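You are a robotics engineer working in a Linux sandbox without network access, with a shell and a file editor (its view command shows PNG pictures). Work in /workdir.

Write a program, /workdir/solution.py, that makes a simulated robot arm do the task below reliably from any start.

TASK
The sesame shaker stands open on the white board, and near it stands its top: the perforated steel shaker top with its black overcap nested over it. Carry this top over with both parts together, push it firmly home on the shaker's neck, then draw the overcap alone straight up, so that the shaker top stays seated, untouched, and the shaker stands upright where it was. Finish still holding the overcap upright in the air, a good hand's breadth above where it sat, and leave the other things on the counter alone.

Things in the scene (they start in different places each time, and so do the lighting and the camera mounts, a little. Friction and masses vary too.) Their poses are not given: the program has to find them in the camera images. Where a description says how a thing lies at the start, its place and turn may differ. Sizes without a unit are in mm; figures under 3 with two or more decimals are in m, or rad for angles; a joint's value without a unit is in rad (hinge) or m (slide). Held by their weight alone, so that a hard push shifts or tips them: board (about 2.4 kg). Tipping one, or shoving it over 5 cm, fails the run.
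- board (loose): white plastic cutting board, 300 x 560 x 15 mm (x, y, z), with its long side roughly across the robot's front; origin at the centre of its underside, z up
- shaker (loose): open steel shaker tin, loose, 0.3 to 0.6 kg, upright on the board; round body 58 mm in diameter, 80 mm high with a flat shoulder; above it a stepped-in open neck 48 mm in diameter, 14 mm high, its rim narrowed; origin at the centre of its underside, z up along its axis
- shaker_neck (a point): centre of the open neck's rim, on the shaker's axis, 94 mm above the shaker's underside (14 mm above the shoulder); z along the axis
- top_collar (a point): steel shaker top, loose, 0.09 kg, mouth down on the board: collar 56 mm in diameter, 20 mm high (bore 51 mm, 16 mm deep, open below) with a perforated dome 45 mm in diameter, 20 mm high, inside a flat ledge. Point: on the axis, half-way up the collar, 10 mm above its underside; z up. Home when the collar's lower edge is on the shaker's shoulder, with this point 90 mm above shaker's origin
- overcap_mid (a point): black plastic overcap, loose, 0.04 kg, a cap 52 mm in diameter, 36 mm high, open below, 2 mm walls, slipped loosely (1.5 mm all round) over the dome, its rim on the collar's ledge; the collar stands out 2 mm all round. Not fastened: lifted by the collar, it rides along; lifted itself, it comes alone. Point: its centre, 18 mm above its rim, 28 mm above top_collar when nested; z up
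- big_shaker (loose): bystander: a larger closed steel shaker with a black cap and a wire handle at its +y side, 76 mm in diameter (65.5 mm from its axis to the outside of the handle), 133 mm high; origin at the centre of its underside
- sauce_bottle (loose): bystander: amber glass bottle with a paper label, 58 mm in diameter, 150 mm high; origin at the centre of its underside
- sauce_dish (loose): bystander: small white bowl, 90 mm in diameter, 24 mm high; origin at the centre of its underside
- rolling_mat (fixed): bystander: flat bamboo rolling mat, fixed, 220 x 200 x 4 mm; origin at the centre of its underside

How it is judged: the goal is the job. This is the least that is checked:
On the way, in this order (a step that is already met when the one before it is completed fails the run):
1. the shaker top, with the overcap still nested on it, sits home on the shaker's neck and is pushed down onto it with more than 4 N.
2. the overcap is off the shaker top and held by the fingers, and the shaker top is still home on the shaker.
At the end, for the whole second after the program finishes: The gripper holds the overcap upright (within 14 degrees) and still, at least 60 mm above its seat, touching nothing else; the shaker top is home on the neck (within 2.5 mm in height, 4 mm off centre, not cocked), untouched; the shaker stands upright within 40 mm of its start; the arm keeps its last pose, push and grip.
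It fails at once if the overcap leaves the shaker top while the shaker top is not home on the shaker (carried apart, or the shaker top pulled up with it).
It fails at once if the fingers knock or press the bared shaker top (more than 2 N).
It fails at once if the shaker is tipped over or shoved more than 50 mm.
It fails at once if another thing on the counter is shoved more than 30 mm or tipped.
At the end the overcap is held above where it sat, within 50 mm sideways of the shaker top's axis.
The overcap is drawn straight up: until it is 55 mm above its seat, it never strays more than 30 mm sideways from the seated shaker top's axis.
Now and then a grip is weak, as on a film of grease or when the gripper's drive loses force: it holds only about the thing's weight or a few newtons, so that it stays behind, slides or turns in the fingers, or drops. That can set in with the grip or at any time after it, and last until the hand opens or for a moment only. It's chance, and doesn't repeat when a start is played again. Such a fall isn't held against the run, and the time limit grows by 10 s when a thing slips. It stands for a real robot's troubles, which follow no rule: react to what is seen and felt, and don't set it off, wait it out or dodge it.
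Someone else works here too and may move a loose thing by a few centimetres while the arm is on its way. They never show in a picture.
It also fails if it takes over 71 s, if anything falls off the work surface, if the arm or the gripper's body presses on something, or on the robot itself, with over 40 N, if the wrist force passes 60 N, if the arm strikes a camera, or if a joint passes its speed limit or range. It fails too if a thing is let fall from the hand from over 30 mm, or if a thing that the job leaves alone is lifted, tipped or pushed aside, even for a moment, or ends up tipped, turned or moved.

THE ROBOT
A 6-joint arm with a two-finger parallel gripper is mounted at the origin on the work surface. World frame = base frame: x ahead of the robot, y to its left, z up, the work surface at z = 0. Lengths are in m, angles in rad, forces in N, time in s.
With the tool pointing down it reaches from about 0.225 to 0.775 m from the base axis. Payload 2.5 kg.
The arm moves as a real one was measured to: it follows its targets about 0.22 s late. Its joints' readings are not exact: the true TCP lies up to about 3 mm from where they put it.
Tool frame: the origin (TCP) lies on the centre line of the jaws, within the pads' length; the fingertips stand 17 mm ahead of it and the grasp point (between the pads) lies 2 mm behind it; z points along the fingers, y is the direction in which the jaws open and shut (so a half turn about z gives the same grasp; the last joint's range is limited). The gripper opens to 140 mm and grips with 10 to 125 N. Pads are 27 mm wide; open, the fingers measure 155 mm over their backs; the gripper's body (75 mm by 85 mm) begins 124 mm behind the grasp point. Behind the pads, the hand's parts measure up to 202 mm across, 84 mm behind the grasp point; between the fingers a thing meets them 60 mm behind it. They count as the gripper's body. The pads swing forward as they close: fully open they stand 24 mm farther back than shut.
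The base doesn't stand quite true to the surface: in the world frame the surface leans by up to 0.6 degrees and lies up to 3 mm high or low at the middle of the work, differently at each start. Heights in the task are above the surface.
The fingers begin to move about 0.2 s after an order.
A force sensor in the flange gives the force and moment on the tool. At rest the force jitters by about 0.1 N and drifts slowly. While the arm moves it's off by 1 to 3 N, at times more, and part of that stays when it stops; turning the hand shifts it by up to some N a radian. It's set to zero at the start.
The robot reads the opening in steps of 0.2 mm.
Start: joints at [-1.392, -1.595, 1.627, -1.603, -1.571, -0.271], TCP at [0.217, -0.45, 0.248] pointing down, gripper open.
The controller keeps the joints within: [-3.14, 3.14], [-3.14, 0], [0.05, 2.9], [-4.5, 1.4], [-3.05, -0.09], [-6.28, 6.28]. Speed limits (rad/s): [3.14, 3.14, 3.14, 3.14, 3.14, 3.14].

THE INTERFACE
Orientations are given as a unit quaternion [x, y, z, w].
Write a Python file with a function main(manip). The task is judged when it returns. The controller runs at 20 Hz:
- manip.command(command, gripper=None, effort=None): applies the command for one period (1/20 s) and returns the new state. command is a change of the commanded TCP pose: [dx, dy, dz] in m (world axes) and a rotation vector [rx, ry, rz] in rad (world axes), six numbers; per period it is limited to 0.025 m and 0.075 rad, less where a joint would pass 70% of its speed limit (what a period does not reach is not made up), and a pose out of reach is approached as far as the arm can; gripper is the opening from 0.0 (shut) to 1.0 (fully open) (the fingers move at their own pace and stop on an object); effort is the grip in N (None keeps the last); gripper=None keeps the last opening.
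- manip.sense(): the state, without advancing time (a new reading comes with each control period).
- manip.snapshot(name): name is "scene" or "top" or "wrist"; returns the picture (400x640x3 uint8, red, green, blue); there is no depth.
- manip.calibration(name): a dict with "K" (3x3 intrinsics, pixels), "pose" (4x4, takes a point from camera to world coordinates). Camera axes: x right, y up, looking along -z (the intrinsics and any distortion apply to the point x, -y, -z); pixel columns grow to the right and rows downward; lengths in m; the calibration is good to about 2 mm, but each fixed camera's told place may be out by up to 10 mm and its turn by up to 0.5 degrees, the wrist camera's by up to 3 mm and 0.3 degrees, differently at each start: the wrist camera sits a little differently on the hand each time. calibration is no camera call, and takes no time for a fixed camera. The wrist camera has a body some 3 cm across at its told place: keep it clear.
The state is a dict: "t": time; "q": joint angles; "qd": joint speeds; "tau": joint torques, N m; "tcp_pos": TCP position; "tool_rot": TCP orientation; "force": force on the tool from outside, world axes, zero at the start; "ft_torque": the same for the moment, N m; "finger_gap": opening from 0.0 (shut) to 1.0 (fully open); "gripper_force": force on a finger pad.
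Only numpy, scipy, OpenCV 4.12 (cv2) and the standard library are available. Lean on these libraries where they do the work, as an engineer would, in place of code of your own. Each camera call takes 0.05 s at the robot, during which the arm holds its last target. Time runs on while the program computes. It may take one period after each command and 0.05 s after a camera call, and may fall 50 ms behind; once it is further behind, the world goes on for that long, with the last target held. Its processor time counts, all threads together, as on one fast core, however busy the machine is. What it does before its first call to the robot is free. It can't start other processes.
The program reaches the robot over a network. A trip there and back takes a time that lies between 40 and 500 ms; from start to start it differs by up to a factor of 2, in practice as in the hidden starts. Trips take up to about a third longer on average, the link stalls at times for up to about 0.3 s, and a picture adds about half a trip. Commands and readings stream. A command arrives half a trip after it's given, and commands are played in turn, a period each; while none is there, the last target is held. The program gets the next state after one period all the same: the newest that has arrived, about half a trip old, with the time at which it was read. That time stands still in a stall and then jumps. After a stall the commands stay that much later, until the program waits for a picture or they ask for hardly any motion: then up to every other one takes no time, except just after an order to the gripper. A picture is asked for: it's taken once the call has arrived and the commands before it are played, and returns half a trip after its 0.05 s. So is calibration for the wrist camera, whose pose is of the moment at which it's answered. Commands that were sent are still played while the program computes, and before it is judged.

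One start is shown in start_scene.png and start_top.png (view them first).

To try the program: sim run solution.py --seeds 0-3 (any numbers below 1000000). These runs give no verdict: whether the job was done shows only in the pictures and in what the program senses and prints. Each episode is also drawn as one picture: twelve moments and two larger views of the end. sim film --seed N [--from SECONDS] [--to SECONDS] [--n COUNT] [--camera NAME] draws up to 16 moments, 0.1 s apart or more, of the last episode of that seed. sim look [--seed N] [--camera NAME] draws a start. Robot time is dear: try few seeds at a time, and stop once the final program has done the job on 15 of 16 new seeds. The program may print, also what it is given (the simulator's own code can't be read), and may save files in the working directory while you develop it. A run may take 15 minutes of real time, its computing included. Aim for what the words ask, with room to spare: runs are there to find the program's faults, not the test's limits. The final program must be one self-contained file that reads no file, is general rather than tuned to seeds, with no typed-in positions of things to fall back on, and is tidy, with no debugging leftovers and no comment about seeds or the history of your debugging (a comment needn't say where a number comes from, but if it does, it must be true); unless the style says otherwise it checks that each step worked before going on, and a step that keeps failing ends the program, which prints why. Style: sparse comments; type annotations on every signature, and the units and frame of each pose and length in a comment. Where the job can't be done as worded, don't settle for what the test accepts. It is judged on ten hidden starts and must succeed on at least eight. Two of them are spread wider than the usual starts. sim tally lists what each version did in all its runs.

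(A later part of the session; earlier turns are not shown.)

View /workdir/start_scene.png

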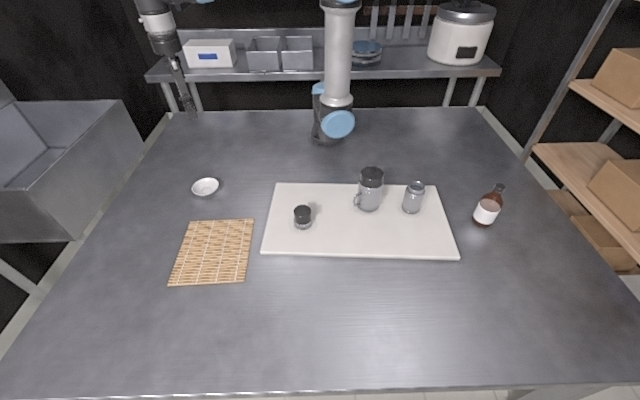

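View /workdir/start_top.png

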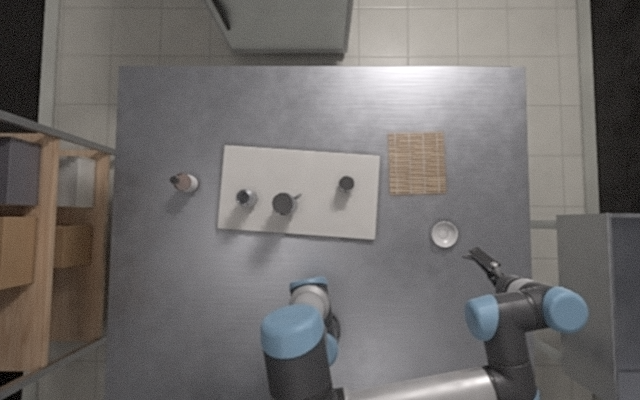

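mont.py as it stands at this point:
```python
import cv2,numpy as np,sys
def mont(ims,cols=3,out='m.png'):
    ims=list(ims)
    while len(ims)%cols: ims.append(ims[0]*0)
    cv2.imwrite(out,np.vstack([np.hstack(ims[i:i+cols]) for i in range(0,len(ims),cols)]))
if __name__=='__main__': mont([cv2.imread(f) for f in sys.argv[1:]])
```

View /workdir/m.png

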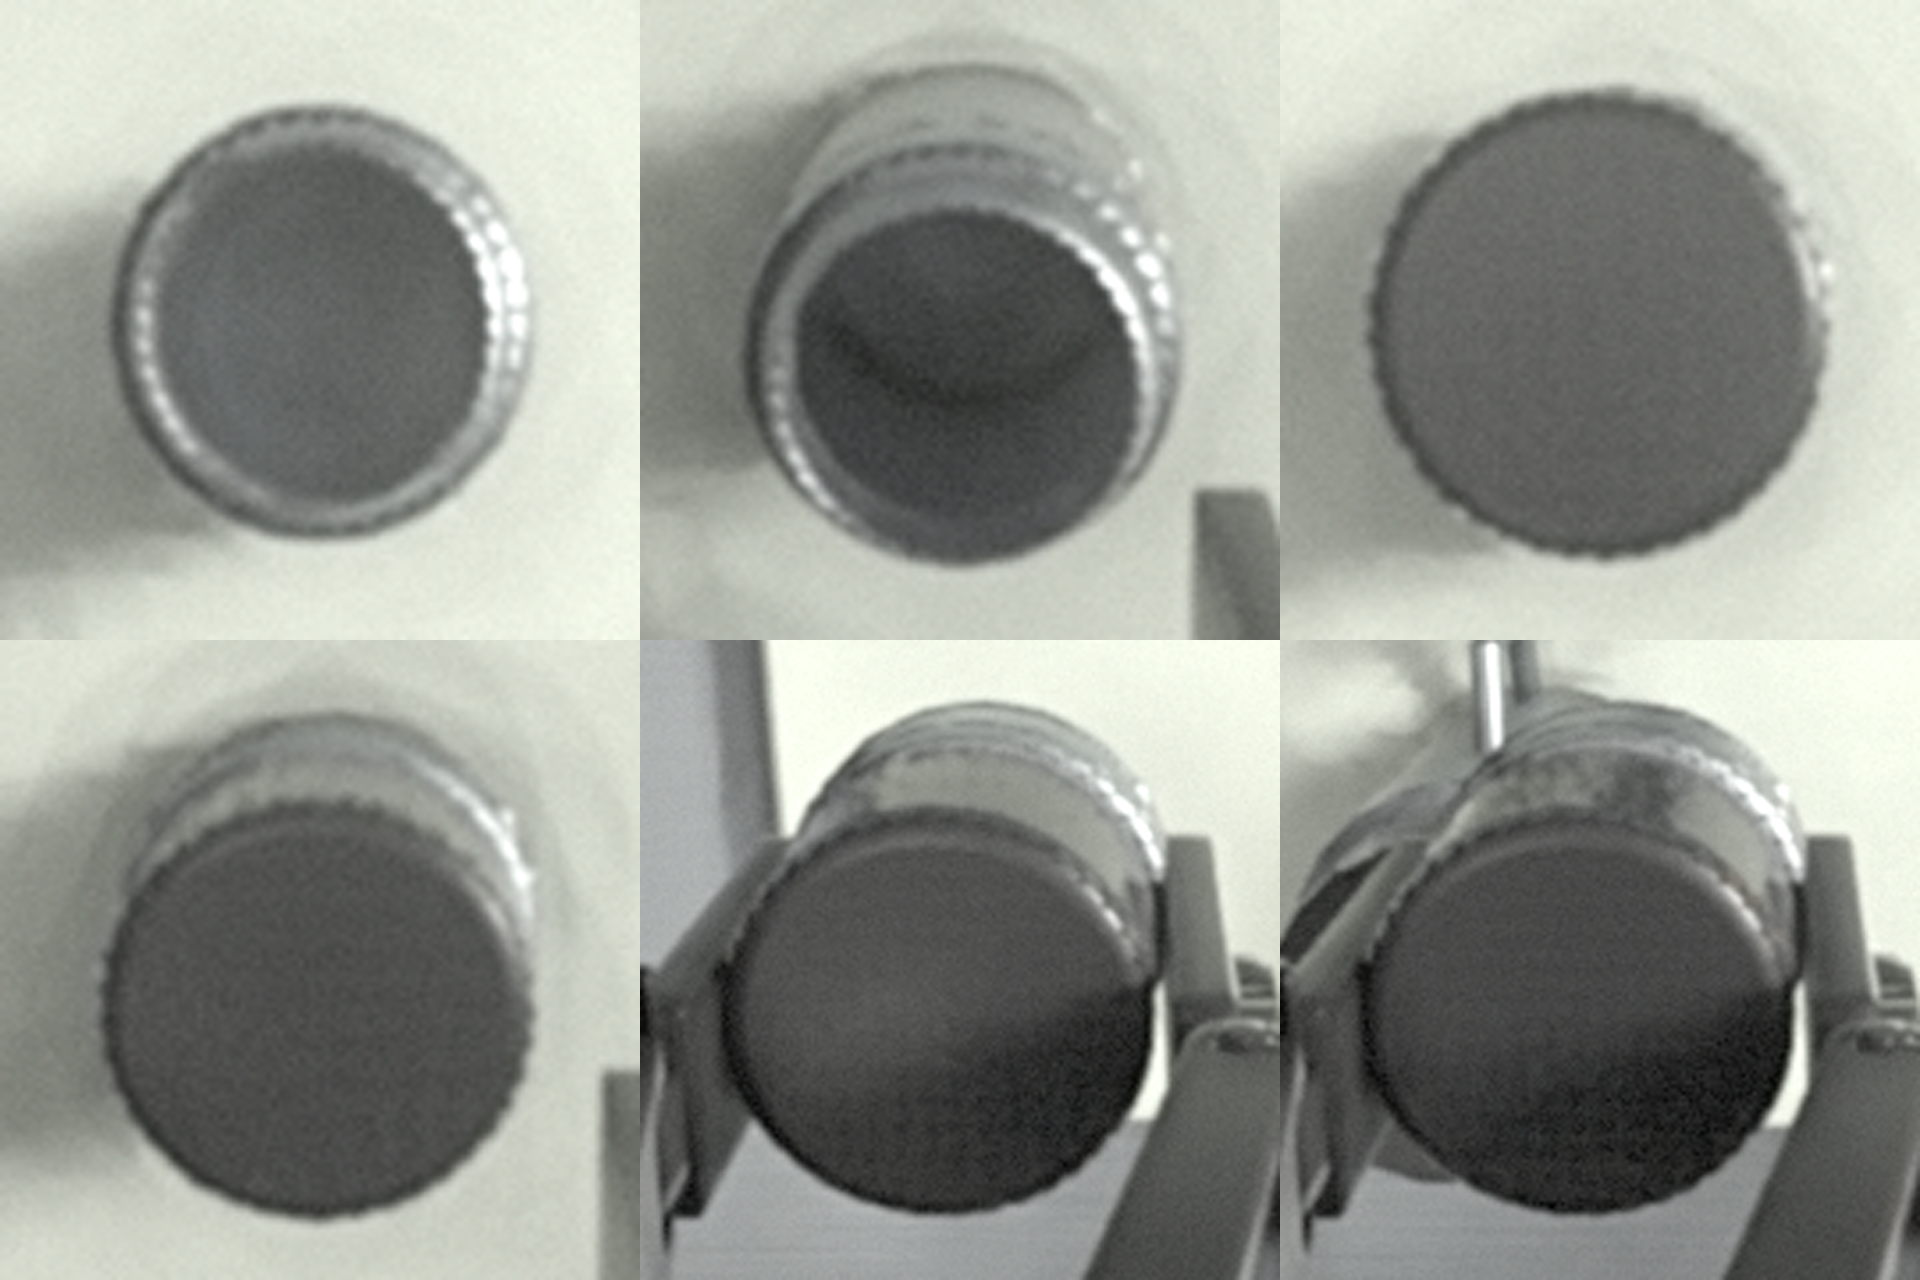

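```bash
cd /workdir; mkdir -p looks; for s in $(seq 10 45); do f=$(sim look --seed $s --camera top | awk '{print $2}'); mv $f looks/top_$s.png; done; for i in 1 2 3 4 5 6 7 8; do cp pics/look_$i.png looks/top_0$i.png; done; cp start_top.png looks/top_00.png
cat > vis.py <<'E'
from __future__ import annotations

from dataclasses import dataclass
from typing import Any, Callable, NamedTuple

import cv2
import numpy as np
from scipy.optimize import least_squares
from scipy.spatial.transform import Rotation

Array = np.ndarray


class Ring(NamedTuple):
    """A level circular edge of a thing, darker inside than outside."""
    radius: float  # m
    height: float  # m above the thing's underside


BOARD_SIZE = np.array([0.300, 0.560])
BOARD_HEIGHT = 0.015
CAP_EDGE = Ring(0.026, 0.0545)
SHOULDER = Ring(0.029, 0.079)
MOUTH = Ring(0.022, 0.093)
BIG_CAP = Ring(0.038, 0.131)
COLLAR_FOOT = Ring(0.028, 0.0005)

class View:
    def __init__(self, image: Array, K: Array, pose: Array) -> None:
        self.grey = cv2.cvtColor(image, cv2.COLOR_RGB2GRAY).astype(np.float32)
        self.eye = pose[:3, 3]
        self.to_pixel = K @ np.diag([1.0, -1.0, -1.0]) @ pose[:3, :3].T

    def sample(self, points: Array) -> Array:
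        h = (points - self.eye) @ self.to_pixel.T
        pixels = (h[..., :2] / h[..., 2:]).astype(np.float32)
        return cv2.remap(self.grey, pixels, None, cv2.INTER_LINEAR, borderMode=cv2.BORDER_REPLICATE)

    def on_plane(self, points: Array, z: float) -> Array:
        rays = points - self.eye
        return self.eye + rays * ((z - self.eye[2]) / rays[..., 2:])


def grid(centre: Array, half: float, step: float) -> Array:
    ticks = np.arange(-round(half / step), round(half / step) + 1) * step
    x, y = np.meshgrid(ticks, ticks, indexing="ij")
    return centre + np.dstack([x, y, 0 * x])


def ring_score(view: View, points: Array, ring: Ring) -> Array:
    step = points[1, 0, 0] - points[0, 0, 0]
    shade = cv2.GaussianBlur(np.log(view.sample(points + [0, 0, ring.height]) + 10), (0, 0), 1.0)
    slope = np.gradient(shade)
    strength = np.hypot(*slope) + 0.03
    offsets = grid(np.zeros(3), ring.radius + 3 * step, step)
    distance = np.linalg.norm(offsets, axis=2)
    weight = np.exp(-0.5 * ((distance - ring.radius) / step) ** 2)
    weight /= weight.sum() * np.maximum(distance, step)
    return sum(cv2.filter2D(slope[i] / strength, -1, (weight * offsets[..., i]).astype(np.float32)) for i in (0, 1))


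def peak(points: Array, score: Array) -> Array:
    return points[np.unravel_index(np.argmax(score), score.shape)]


@dataclass
class Board:
    centre: Array
    yaw: float
    def inset(self, points: Array) -> Array:
        local = (points - self.centre) @ Rotation.from_euler("z", self.yaw).as_matrix()
        return np.min(BOARD_SIZE / 2 - np.abs(local[..., :2]), axis=-1)


def find_board(view: View) -> tuple[Board, float]:
    step = 0.006
    points = grid(np.array([0.5, 0.0, BOARD_HEIGHT]), 0.66, step)
    shade = np.log(view.sample(points) + 10)
    relief = np.tanh((shade - cv2.GaussianBlur(shade, (0, 0), 2.0)) / 0.04)
    offsets = grid(np.zeros(3), 0.34, step)
    best = (None, -1.0)
    for yaw in np.radians(np.arange(-50, 51, 2.0)):
        inset = Board(np.zeros(3), yaw).inset(offsets) / (1.5 * step)
        outline = inset * np.exp(-0.5 * inset ** 2)
        score = cv2.filter2D(relief, -1, (outline / np.abs(outline).sum()).astype(np.float32))
        if score.max() > best[1]:
            best = Board(peak(points, score), yaw), score.max()
    return best


def find_things(view, board):
    points = grid(board.centre, 0.36, 0.002)
    free = board.inset(points) > 0.015
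    def darkness(ring):
        shade = view.sample(points + [0, 0, ring.height])
        white = np.median(shade[free])
        disc = (np.linalg.norm(grid(np.zeros(3), ring.radius, 0.002), axis=2) < 0.85*ring.radius).astype(np.float32)
        return 1 - cv2.filter2D(shade, -1, disc / disc.sum()) / white
    found=[];sc=[]
    for ring in (BIG_CAP, Ring(0.027,0.07), Ring(0.027,0.07),Ring(0.027,0.07)):
        score = (ring_score(view, points, ring) + darkness(ring)) * free
        p=peak(points, score); found.append(p); sc.append(score.max())
        free &= np.linalg.norm(points - p, axis=2) > (0.06 if ring is BIG_CAP else 0.05)
    return found, sc
E
cat > t1.py <<'E'
from vis import *
import pickle,glob,time
from mont import mont
c=pickle.load(open('d/p0.pkl','rb'))['top'][1]
ims=[]
for f in sorted(glob.glob('looks/top_*')):
    im=cv2.imread(f); v=View(im[...,::-1].copy(),c['K'],c['pose'])
    t=time.process_time(); b,s=find_board(v); t1=time.process_time(); th,sc=find_things(v,b); t2=time.process_time()
    D=[np.linalg.norm(th[i]-th[j]) for i,j in((0,1),(0,2),(1,2))]
    print(f,b.centre.round(3),round(np.degrees(b.yaw)),round(s,2),np.round(sc,2),np.round(D,3),np.round([b.inset(p) for p in th[:3]],3),round(t1-t,2),round(t2-t1,2))
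    im=cv2.resize(im,None,fx=1,fy=1)
    for p,h,col in zip(th,(.131,.07,.07),((0,0,255),(0,255,0),(255,0,0))):
        q=v.to_pixel@(p+[0,0,h]-v.eye); cv2.circle(im,tuple(np.round(q[:2]/q[2]).astype(int)),2,col,-1)
    ims.append(im[90:280,170:470])
mont(ims,7)
E
python3 t1.py
```

View /workdir/m.png

```text
looks/top_00.png [0.506 0.078 0.015] -6 0.61 [1.13 1.22 1.03 0.59] [0.214 0.151 0.352] [0.09  0.118 0.098] 0.77 0.53
looks/top_01.png [ 0.524 -0.066  0.015] 2 0.55 [1.31 1.37 1.3  0.73] [0.126 0.25  0.317] [0.09  0.1   0.087] 0.77 0.51
looks/top_02.png [0.56  0.096 0.015] -2 0.69 [1.36 1.42 1.38 0.72] [0.322 0.144 0.179] [0.079 0.105 0.108] 0.68 0.41
looks/top_03.png [0.602 0.018 0.015] -8 0.62 [1.35 1.4  1.37 0.76] [0.256 0.092 0.166] [0.145 0.048 0.133] 0.6 0.5
looks/top_04.png [ 0.584 -0.012  0.015] -22 0.57 [1.37 1.39 1.32 0.66] [0.168 0.122 0.29 ] [0.125 0.106 0.095] 0.83 0.53
looks/top_05.png [ 0.512 -0.048  0.015] -4 0.71 [1.41 1.42 1.42 0.76] [0.226 0.381 0.195] [0.082 0.09  0.096] 0.68 0.44
looks/top_06.png [0.482 0.108 0.015] 2 0.63 [1.27 1.24 1.14 0.65] [0.382 0.251 0.159] [0.098 0.082 0.118] 0.6 0.34
looks/top_07.png [0.494 0.108 0.015] 4 0.69 [1.35 1.37 1.35 0.62] [0.136 0.266 0.15 ] [0.141 0.126 0.084] 0.53 0.37
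looks/top_08.png [0.596 0.144 0.015] -12 0.64 [1.44 1.41 1.25 0.7 ] [0.299 0.094 0.248] [0.108 0.109 0.106] 0.56 0.41
looks/top_10.png [0.614 0.078 0.015] 12 0.65 [1.31 1.27 1.23 0.7 ] [0.286 0.381 0.13 ] [0.09  0.063 0.095] 0.56 0.36
looks/top_11.png [0.518 0.09  0.015] 12 0.47 [1.33 1.44 1.22 0.65] [0.138 0.136 0.264] [0.066 0.104 0.104] 0.55 0.34
looks/top_12.png [ 0.638 -0.042  0.015] -10 0.52 [1.38 1.43 1.31 0.7 ] [0.228 0.186 0.39 ] [0.142 0.1   0.049] 0.56 0.36
looks/top_13.png [0.458 0.138 0.015] 18 0.52 [1.15 1.28 1.14 0.6 ] [0.166 0.353 0.215] [0.096 0.112 0.095] 0.71 0.51
looks/top_14.png [0.65  0.06  0.015] -6 0.56 [1.31 1.42 1.39 0.72] [0.172 0.371 0.262] [0.1   0.055 0.092] 0.84 0.35
looks/top_15.png [0.518 0.006 0.015] -12 0.35 [1.12 1.16 1.12 0.57] [0.358 0.208 0.163] [0.091 0.089 0.078] 0.6 0.39
looks/top_16.png [0.62  0.102 0.015] 14 0.46 [1.33 1.37 1.34 0.7 ] [0.291 0.101 0.372] [0.11  0.099 0.096] 0.54 0.38
looks/top_17.png [0.506 0.006 0.015] -2 0.71 [1.29 1.31 1.23 0.72] [0.122 0.254 0.373] [0.11  0.099 0.095] 0.54 0.37
looks/top_18.png [ 0.464 -0.072  0.015] -8 0.68 [1.34 1.37 1.26 0.73] [0.202 0.146 0.345] [0.075 0.105 0.095] 0.65 0.41
looks/top_19.png [0.614 0.132 0.015] -4 0.58 [1.28 1.31 1.27 0.68] [0.132 0.25  0.338] [0.095 0.117 0.105] 0.67 0.39
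looks/top_20.png [0.47  0.084 0.015] -6 0.62 [1.28 1.44 1.3  0.72] [0.361 0.153 0.208] [0.061 0.119 0.139] 0.6 0.41
looks/top_21.png [0.458 0.072 0.015] -12 0.65 [1.22 1.22 1.13 0.63] [0.123 0.228 0.105] [0.118 0.108 0.105] 0.56 0.49
looks/top_22.png [0.59  0.066 0.015] -10 0.47 [1.31 1.39 1.26 0.78] [0.31  0.278 0.092] [0.118 0.134 0.065] 0.61 0.57
looks/top_23.png [0.566 0.078 0.015] -4 0.49 [1.29 1.37 1.3  0.66] [0.182 0.168 0.333] [0.081 0.124 0.106] 0.55 0.32
looks/top_24.png [ 0.458 -0.096  0.015] 2 0.67 [1.15 1.28 1.04 0.61] [0.122 0.307 0.199] [0.129 0.129 0.059] 0.54 0.33
looks/top_25.png [ 0.56  -0.12   0.015] 8 0.4 [1.17 1.25 1.21 0.61] [0.384 0.26  0.126] [0.055 0.086 0.082] 0.54 0.35
looks/top_26.png [0.476 0.018 0.015] 2 0.59 [1.23 1.25 1.17 0.65] [0.203 0.158 0.3  ] [0.085 0.115 0.084] 0.61 0.3
looks/top_27.png [ 0.554 -0.066  0.015] -8 0.6 [1.35 1.36 1.28 0.73] [0.291 0.126 0.353] [0.102 0.086 0.094] 0.54 0.39
looks/top_28.png [0.464 0.108 0.015] 20 0.56 [1.31 1.36 1.2  0.65] [0.204 0.31  0.12 ] [0.094 0.147 0.114] 0.56 0.38
looks/top_29.png [ 0.566 -0.072  0.015] 10 0.59 [1.37 1.41 1.24 0.75] [0.179 0.219 0.376] [0.105 0.079 0.057] 0.68 0.47
looks/top_30.png [0.434 0.126 0.015] 2 0.63 [1.26 1.28 1.13 0.63] [0.206 0.266 0.085] [0.071 0.134 0.096] 0.48 0.36
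looks/top_31.png [ 0.56  -0.066  0.015] -14 0.46 [1.33 1.34 1.19 0.78] [0.234 0.313 0.144] [0.06  0.104 0.113] 0.72 0.49
looks/top_32.png [ 0.53  -0.03   0.015] 4 0.6 [1.31 1.39 1.34 0.74] [0.133 0.333 0.202] [0.107 0.146 0.078] 0.78 0.49
looks/top_33.png [0.644 0.06  0.015] 0 0.53 [1.36 1.36 1.34 0.77] [0.318 0.164 0.158] [0.116 0.128 0.112] 0.74 0.54
looks/top_34.png [0.446 0.03  0.015] 20 0.65 [1.18 1.25 1.14 0.6 ] [0.301 0.21  0.096] [0.121 0.13  0.123] 0.5 0.45
looks/top_35.png [0.554 0.09  0.015] -8 0.62 [1.22 1.18 1.15 0.62] [0.415 0.199 0.252] [0.084 0.061 0.12 ] 0.6 0.41
looks/top_36.png [ 0.638 -0.018  0.015] -12 0.59 [1.2  1.31 1.26 0.72] [0.244 0.089 0.326] [0.11  0.066 0.107] 0.65 0.49
looks/top_37.png [0.596 0.012 0.015] -18 0.64 [1.39 1.43 1.39 0.72] [0.117 0.249 0.141] [0.07  0.061 0.103] 0.65 0.49
looks/top_38.png [ 0.566 -0.06   0.015] -4 0.62 [1.23 1.31 1.14 0.74] [0.134 0.286 0.362] [0.078 0.094 0.104] 0.8 0.46
looks/top_39.png [0.536 0.084 0.015] -8 0.38 [1.31 1.38 1.33 0.73] [0.318 0.204 0.115] [0.082 0.111 0.14 ] 0.71 0.45
looks/top_40.png [0.488 0.054 0.015] -18 0.55 [1.26 1.34 1.26 0.65] [0.246 0.12  0.126] [0.103 0.131 0.11 ] 0.67 0.48
looks/top_41.png [0.62  0.126 0.015] 4 0.43 [0.84 1.06 0.68 0.64] [0.388 0.382 0.05 ] [0.088 0.089 0.091] 0.74 0.4
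looks/top_42.png [ 0.554 -0.042  0.015] 0 0.67 [1.26 1.3  1.2  0.65] [0.099 0.228 0.132] [0.07  0.102 0.098] 0.64 0.55
looks/top_43.png [ 0.548 -0.066  0.015] -6 0.64 [1.4  1.43 1.43 0.74] [0.384 0.215 0.171] [0.072 0.107 0.134] 0.79 0.49
looks/top_44.png [ 0.53  -0.096  0.015] 16 0.62 [1.36 1.38 1.32 0.78] [0.126 0.238 0.137] [0.117 0.14  0.089] 0.72 0.52
looks/top_45.png [0.434 0.    0.015] -10 0.71 [1.3  1.37 1.31 0.66] [0.14  0.204 0.344] [0.113 0.107 0.086] 0.66 0.43
```

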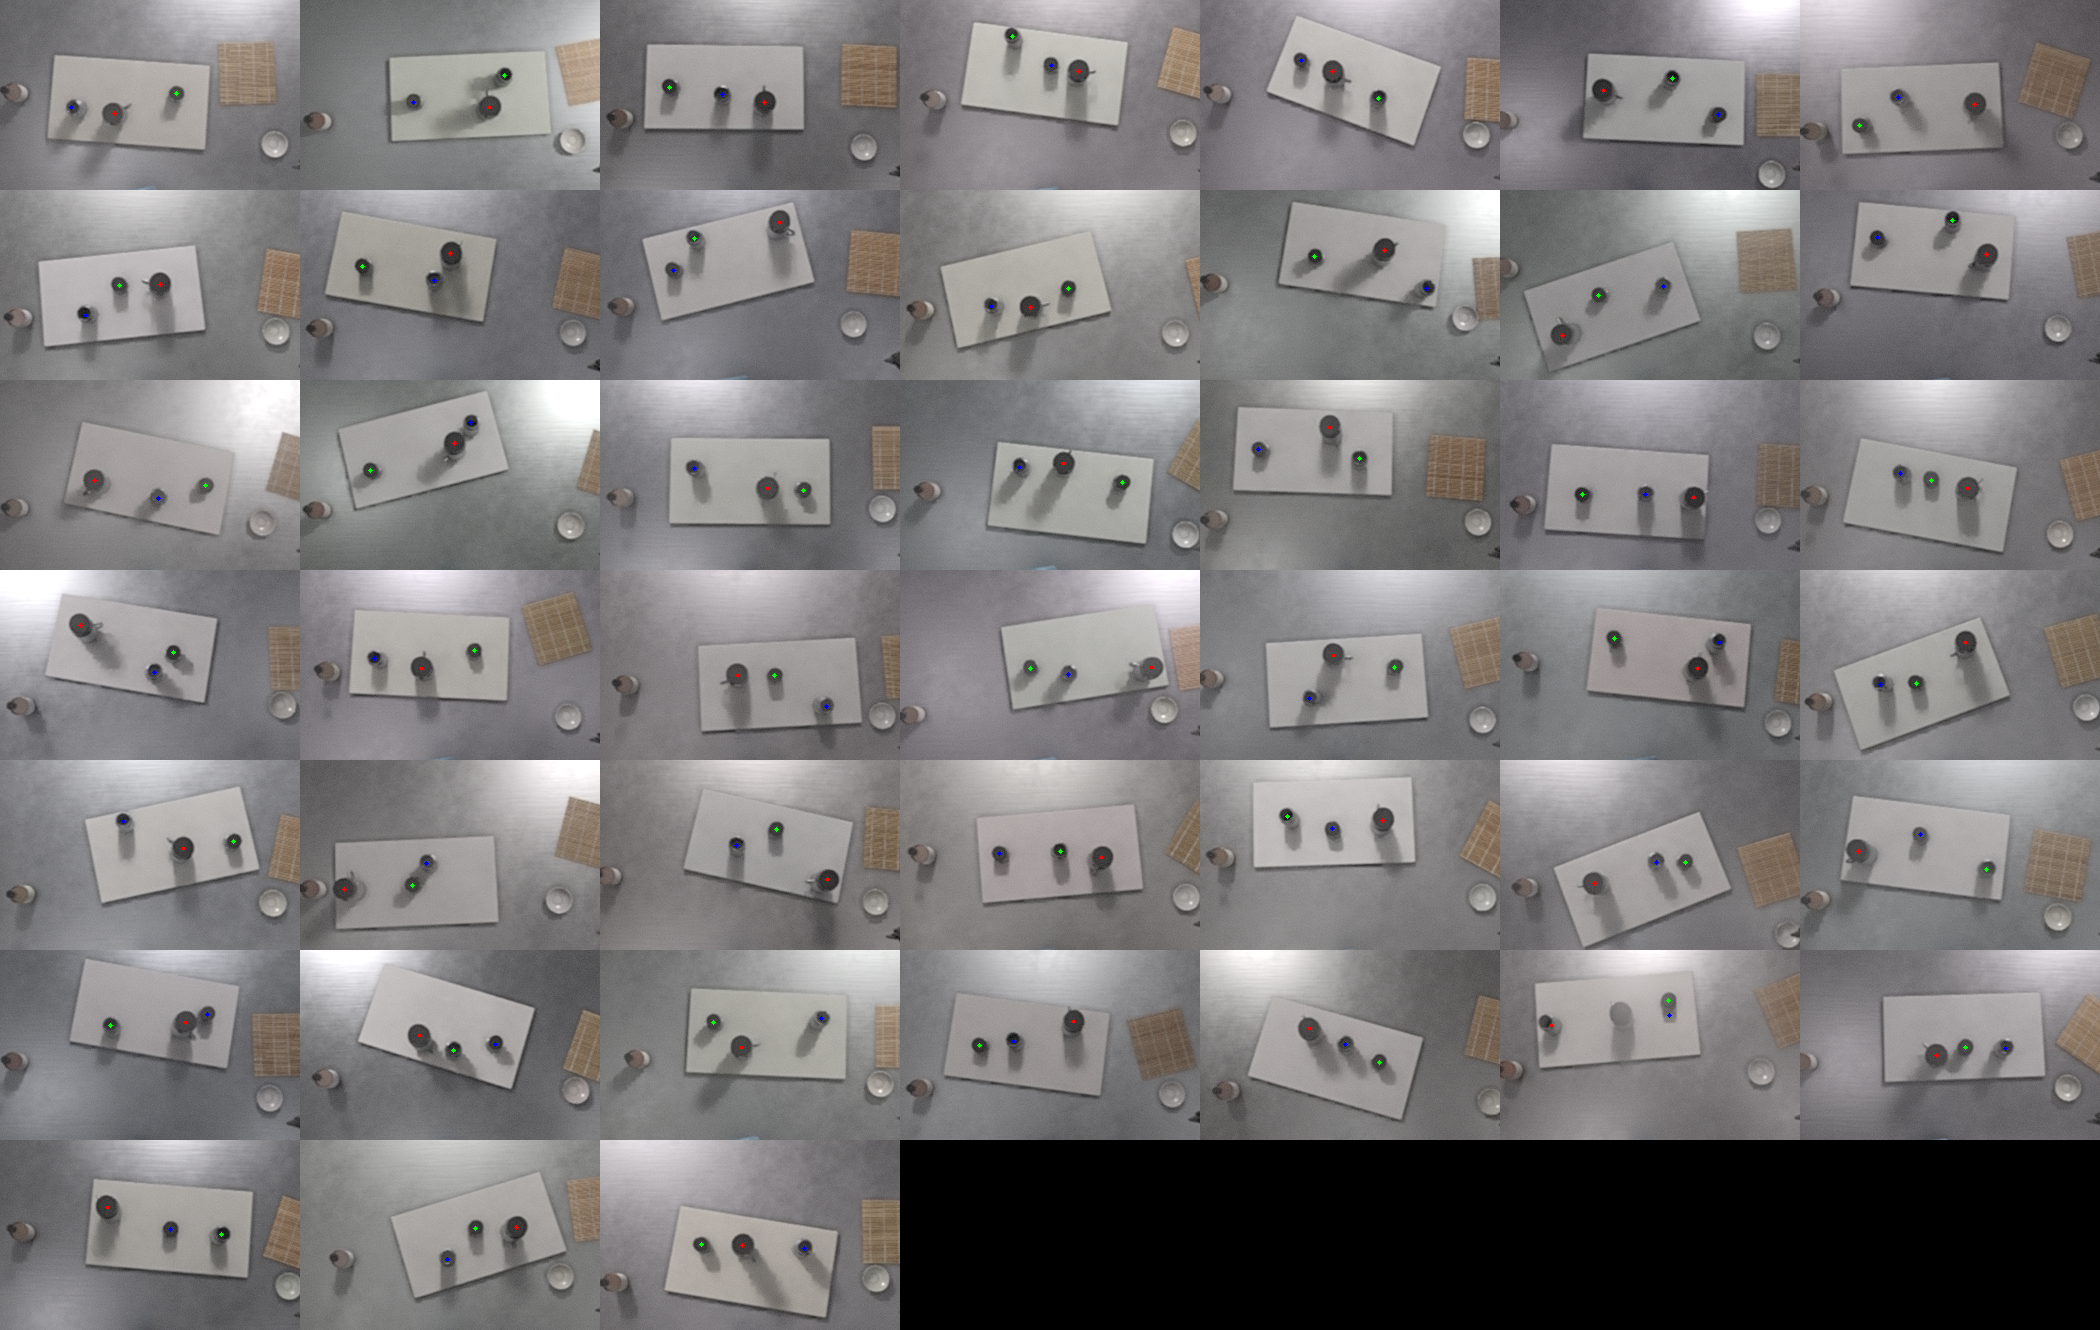

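```bash
cd /workdir; cat > t2.py <<'E'
from vis import *
import pickle,glob,time
cv2.setNumThreads(1)
c=pickle.load(open('d/p0.pkl','rb'))['top'][1]
for f in sorted(glob.glob('looks/top_*')):
    im=cv2.imread(f); v=View(im[...,::-1].copy(),c['K'],c['pose'])
    b,s=find_board(v); th,_=find_things(v,b)
    t=time.process_time()
    P=grid(b.centre,0.33,0.003); free=b.inset(P)>0.02
    big=ring_score(v,P,BIG_CAP)*free; p=peak(P,big)
    sc=[big.max(),(big*(np.linalg.norm(P-p,axis=2)>0.04)).max()]; found=[p]
    free&=np.linalg.norm(P-p,axis=2)>0.055
    sm=ring_score(v,P,Ring(0.027,0.07))
    for i in range(3):
        p=peak(P,sm*free); sc.append((sm*free).max()); found.append(p); free&=np.linalg.norm(P-p,axis=2)>0.05
    print(f,np.round(sc,2),[round(1000*min(np.linalg.norm(p-q) for q in th[:3])) for p in found[:3]],round(time.process_time()-t,2))
E
python3 t2.py
cat > t3.py <<'E'
from vis import *
import pickle
o=pickle.load(open('d/p0.pkl','rb'))['wrist'];K=o[1]['K'];s=o[2]
T=np.eye(4);T[:3,:3]=Rotation.from_quat(s['tool_rot']).as_matrix();T[:3,3]=s['tcp_pos'];HE=np.linalg.inv(T)@o[1]['pose']
P=dict(a_survey=(.42,0,.3),b_sh=(.507,-.1768,.2),c_sh=(.577,-.1768,.17),d_top=(.442,.1273,.2),e_top=(.442,.1273,.12),f_top=(.502,.1273,.12),g_top=(.502,.1273,.045),h_grip=(.502,.1273,.0308),i_lift=(.502,.1273,.2001),j_over=(.512,-.1768,.2001))
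def view(n):
    T=np.diag([1.,-1,-1,1]);T[:3,3]=P[n]; return View(cv2.imread(f'd/{n}.png')[...,::-1].copy(),K,T@HE)
def edges(v,centre,ring,reach=0.0025,ang=np.linspace(0,2*np.pi,90,endpoint=False)):
    u=np.c_[np.cos(ang),np.sin(ang),0*ang]; r=ring.radius+np.linspace(-reach,reach,51)
    pr=v.sample(centre+[0,0,ring.height]+u[:,None]*r[None,:,None])
    g=np.gradient(cv2.GaussianBlur(pr,(0,1),3),axis=1); k=g.argmax(1)
    ok=(k>2)&(k<48)&(g.max(1)>0.3)
    return (centre+[0,0,ring.height]+u*r[k][:,None])[ok]
def fit(v,c,ring,freez=True):
    for it in range(3):
        e=edges(v,c,ring,0.003 if it==0 else 0.002)
        f=lambda p:1000*(np.linalg.norm((v.on_plane(e,(p[2] if freez else c[2])+ring.height)-p)[:,:2],axis=1)-ring.radius)
        r=least_squares(f,c,loss='cauchy',f_scale=0.25,x_scale=1e-3);c=r.x
    return c,(abs(r.fun)<.5).sum()/90,np.median(abs(r.fun))
if __name__=='__main__':
  for n in P:
    v=view(n)
    for nm,near in (('top',(.502,.12,.015)),('sh',(.577,-.18,.015))):
        if n=='a_survey' or (nm=='sh')==(n[0] in 'bcj'):
            near=np.array(near); 
            if n[0] in 'hi': near[1]=.1273;near[2]+=P[n][2]-.03
            G=grid(near,0.09,0.001)
            for ring in (CAP_EDGE,SHOULDER,MOUTH,BIG_CAP):
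                sc=ring_score(v,G,ring); p=peak(G,sc); c,inl,med=fit(v,p,ring)
                print(n,nm,ring.radius,round(float(sc.max()),2),(c*1000).round(1),round(inl,2),round(med,2))
E
python3 t3.py
```

```text
looks/top_00.png [0.67 0.5  0.73 0.58 0.37] [1, 3, 1] 0.05
looks/top_01.png [0.74 0.55 0.77 0.72 0.36] [2, 0, 0] 0.06
looks/top_02.png [0.73 0.51 0.78 0.74 0.38] [3, 2, 0] 0.05
looks/top_03.png [0.75 0.53 0.79 0.75 0.42] [2, 1, 1] 0.05
looks/top_04.png [0.77 0.5  0.75 0.75 0.37] [2, 1, 1] 0.05
looks/top_05.png [0.76 0.49 0.8  0.75 0.43] [1, 0, 1] 0.07
looks/top_06.png [0.74 0.5  0.73 0.65 0.36] [1, 1, 0] 0.05
looks/top_07.png [0.76 0.54 0.79 0.71 0.37] [1, 1, 2] 0.06
looks/top_08.png [0.8  0.51 0.77 0.66 0.39] [1, 3, 2] 0.06
looks/top_10.png [0.76 0.53 0.74 0.7  0.39] [0, 1, 1] 0.05
looks/top_11.png [0.74 0.48 0.81 0.67 0.39] [1, 1, 1] 0.06
looks/top_12.png [0.77 0.51 0.79 0.71 0.37] [2, 2, 0] 0.06
looks/top_13.png [0.68 0.46 0.76 0.69 0.37] [1, 1, 1] 0.06
looks/top_14.png [0.73 0.55 0.77 0.74 0.41] [1, 2, 1] 0.07
looks/top_15.png [0.64 0.46 0.73 0.69 0.35] [1, 0, 1] 0.06
looks/top_16.png [0.72 0.49 0.79 0.73 0.37] [2, 1, 2] 0.05
looks/top_17.png [0.76 0.49 0.77 0.7  0.41] [1, 1, 1] 0.04
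looks/top_18.png [0.76 0.49 0.79 0.69 0.43] [2, 2, 1] 0.05
looks/top_19.png [0.76 0.49 0.73 0.73 0.38] [1, 2, 1] 0.05
looks/top_20.png [0.68 0.48 0.81 0.75 0.42] [0, 1, 1] 0.04
looks/top_21.png [0.73 0.49 0.75 0.67 0.39] [1, 0, 3] 0.05
looks/top_22.png [0.77 0.49 0.77 0.71 0.43] [1, 2, 2] 0.06
looks/top_23.png [0.74 0.51 0.8  0.69 0.42] [2, 2, 2] 0.05
looks/top_24.png [0.68 0.51 0.77 0.58 0.36] [2, 2, 1] 0.05
looks/top_25.png [0.67 0.46 0.75 0.72 0.33] [2, 1, 1] 0.06
looks/top_26.png [0.72 0.5  0.74 0.64 0.38] [1, 2, 3] 0.04
looks/top_27.png [0.72 0.52 0.77 0.68 0.41] [1, 1, 1] 0.05
looks/top_28.png [0.73 0.49 0.79 0.65 0.4 ] [1, 1, 2] 0.05
looks/top_29.png [0.76 0.51 0.78 0.65 0.45] [1, 2, 3] 0.05
looks/top_30.png [0.71 0.47 0.74 0.66 0.38] [1, 1, 2] 0.05
looks/top_31.png [0.7  0.48 0.77 0.58 0.46] [1, 3, 1] 0.05
looks/top_32.png [0.73 0.51 0.77 0.77 0.45] [2, 1, 1] 0.06
looks/top_33.png [0.76 0.55 0.78 0.72 0.46] [2, 4, 3] 0.06
looks/top_34.png [0.7  0.43 0.75 0.7  0.4 ] [0, 0, 1] 0.06
looks/top_35.png [0.71 0.48 0.71 0.7  0.39] [1, 2, 1] 0.06
looks/top_36.png [0.65 0.55 0.73 0.71 0.35] [2, 2, 2] 0.06
looks/top_37.png [0.77 0.46 0.78 0.78 0.4 ] [2, 1, 1] 0.06
looks/top_38.png [0.72 0.48 0.76 0.65 0.43] [0, 1, 1] 0.05
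looks/top_39.png [0.74 0.52 0.79 0.7  0.42] [1, 1, 2] 0.06
looks/top_40.png [0.74 0.46 0.78 0.73 0.39] [3, 1, 0] 0.04
looks/top_41.png [0.58 0.48 0.69 0.64 0.43] [157, 1, 37] 0.04
looks/top_42.png [0.73 0.5  0.78 0.65 0.36] [1, 0, 1] 0.07
looks/top_43.png [0.79 0.56 0.82 0.76 0.43] [1, 1, 1] 0.03
looks/top_44.png [0.75 0.5  0.8  0.77 0.38] [1, 2, 2] 0.03
looks/top_45.png [0.73 0.47 0.79 0.72 0.42] [1, 1, 1] 0.04
a_survey top 0.026 0.73 [507.5 119.4   7.1] 0.82 0.16
a_survey top 0.029 0.52 [504.6 108.8   3.3] 0.43 0.63
a_survey top 0.022 0.57 [506.5  97.7  37. ] 0.84 0.16
a_survey top 0.038 0.27 [490.7  92.6   1. ] 0.28 0.31
a_survey sh 0.026 0.42 [ 605.5 -227.7  -26.3] 0.49 0.22
a_survey sh 0.029 0.41 [ 590.3 -196.8    7.1] 0.39 0.41
a_survey sh 0.022 0.48 [ 589.3 -195.4   10.3] 0.5 0.18
a_survey sh 0.038 0.33 [ 581.2 -155.6   20.8] 0.28 0.62
b_sh sh 0.026 0.47 [ 585.4 -190.5   29.5] 0.58 0.34
b_sh sh 0.029 0.61 [ 586.7 -193.7    7.6] 0.96 0.16
b_sh sh 0.022 0.62 [ 586.7 -193.7   10.6] 0.66 0.32
b_sh sh 0.038 0.23 [ 483.2 -139.5    8.3] 0.32 0.56
c_sh sh 0.026 0.56 [ 574.6 -192.7   11.8] 0.72 0.32
c_sh sh 0.029 0.54 [ 584.  -193.8    5.4] 0.77 0.23
c_sh sh 0.022 0.69 [ 587.4 -193.7   20.7] 0.76 0.25
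c_sh sh 0.038 0.44 [ 482.  -141.4    4.4] 0.26 0.75
d_top top 0.026 0.76 [508.4 116.8   8.8] 0.88 0.17
d_top top 0.029 0.44 [506.9 122.4   0.8] 0.23 0.92
d_top top 0.022 0.75 [510.7 115.   23.3] 0.89 0.15
d_top top 0.038 0.2 [492.8 118.6  18.6] 0.17 0.69
e_top top 0.026 0.78 [508.7 116.8  10. ] 0.89 0.16
e_top top 0.029 0.44 [506.3 122.2  12.4] 0.3 0.91
e_top top 0.022 0.79 [511. 115.  12.] 0.91 0.15
e_top top 0.038 0.21 [522.5 132.1  16.4] 0.28 0.62
f_top top 0.026 0.77 [507.6 116.2  10.1] 0.92 0.14
f_top top 0.029 0.52 [518.6 116.8   6.4] 0.33 0.78
f_top top 0.022 0.78 [519.2 114.6  11.8] 0.91 0.08
f_top top 0.038 0.21 [542.2 130.9  16.5] 0.18 0.82
g_top top 0.026 0.75 [507.9 116.1  12.5] 0.83 0.09
g_top top 0.029 0.48 [523.6 109.4  14.6] 0.32 0.75
g_top top 0.022 0.51 [519.5 114.4   2.5] 0.84 0.09
g_top top 0.038 0.26 [485.9  73.7  14.7] 0.26 0.69
h_grip top 0.026 0.64 [507.2 129.4  13. ] 0.79 0.16
h_grip top 0.029 0.53 [523.9 119.6  15.7] 0.47 0.46
h_grip top 0.022 0.54 [531.1 121.9  20.3] 0.5 0.52
h_grip top 0.038 0.26 [502.5  43.3  18.3] 0.16 0.76
i_lift top 0.026 0.69 [509.3 128.8 185.5] 0.74 0.17
i_lift top 0.029 0.37 [521.9 122.2 179.1] 0.32 0.71
i_lift top 0.022 0.5 [530.8 122.  189. ] 0.46 0.51
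i_lift top 0.038 0.28 [500.2  42.  184.8] 0.24 0.59
j_over sh 0.026 0.46 [ 585.4 -190.5   31.4] 0.52 0.48
j_over sh 0.029 0.61 [ 586.6 -193.9    7.5] 0.96 0.14
j_over sh 0.022 0.61 [ 586.3 -194.1   10.3] 0.7 0.34
j_over sh 0.038 0.22 [ 568.3 -181.3   19.6] 0.21 0.85
```

```bash
cd /workdir; cat > t4.py <<'E'
from t3 import *
from mont import mont
CAP=Ring(0.0256,0.0545)
ims=[]
for n,near in (('g_top',(.508,.116,.015)),('h_grip',(.507,.129,.015)),('i_lift',(.509,.129,.186)),('j_over',(.519,-.175,.186))):
    v=view(n); c,inl,med=fit(v,np.array(near),CAP); print(n,((c-P[n])*1000).round(2),inl)
    ang=np.radians(np.linspace(-65,65,131))+0.2
    u=np.c_[np.cos(ang),np.sin(ang),0*ang]; r=0.028+np.linspace(-.010,.006,161)
    pr=v.sample(c+u[:,None]*r[None,:,None]).T[::-1]
    im=cv2.resize(np.clip(pr*1.3,0,255).astype('u1'),(131*4,161*4)); im[240,::8]=255
    ims.append(im)
mont(ims,4)
E
python3 t4.py
```

View /workdir/m.png

```text
g_top [  7.05 -11.38 -29.68] 0.8333333333333334
h_grip [  6.35   1.68 -15.15] 0.7777777777777778
i_lift [  8.45   1.18 -12.06] 0.7333333333333333
j_over [  8.35   1.28 -12.24] 0.7666666666666667
```

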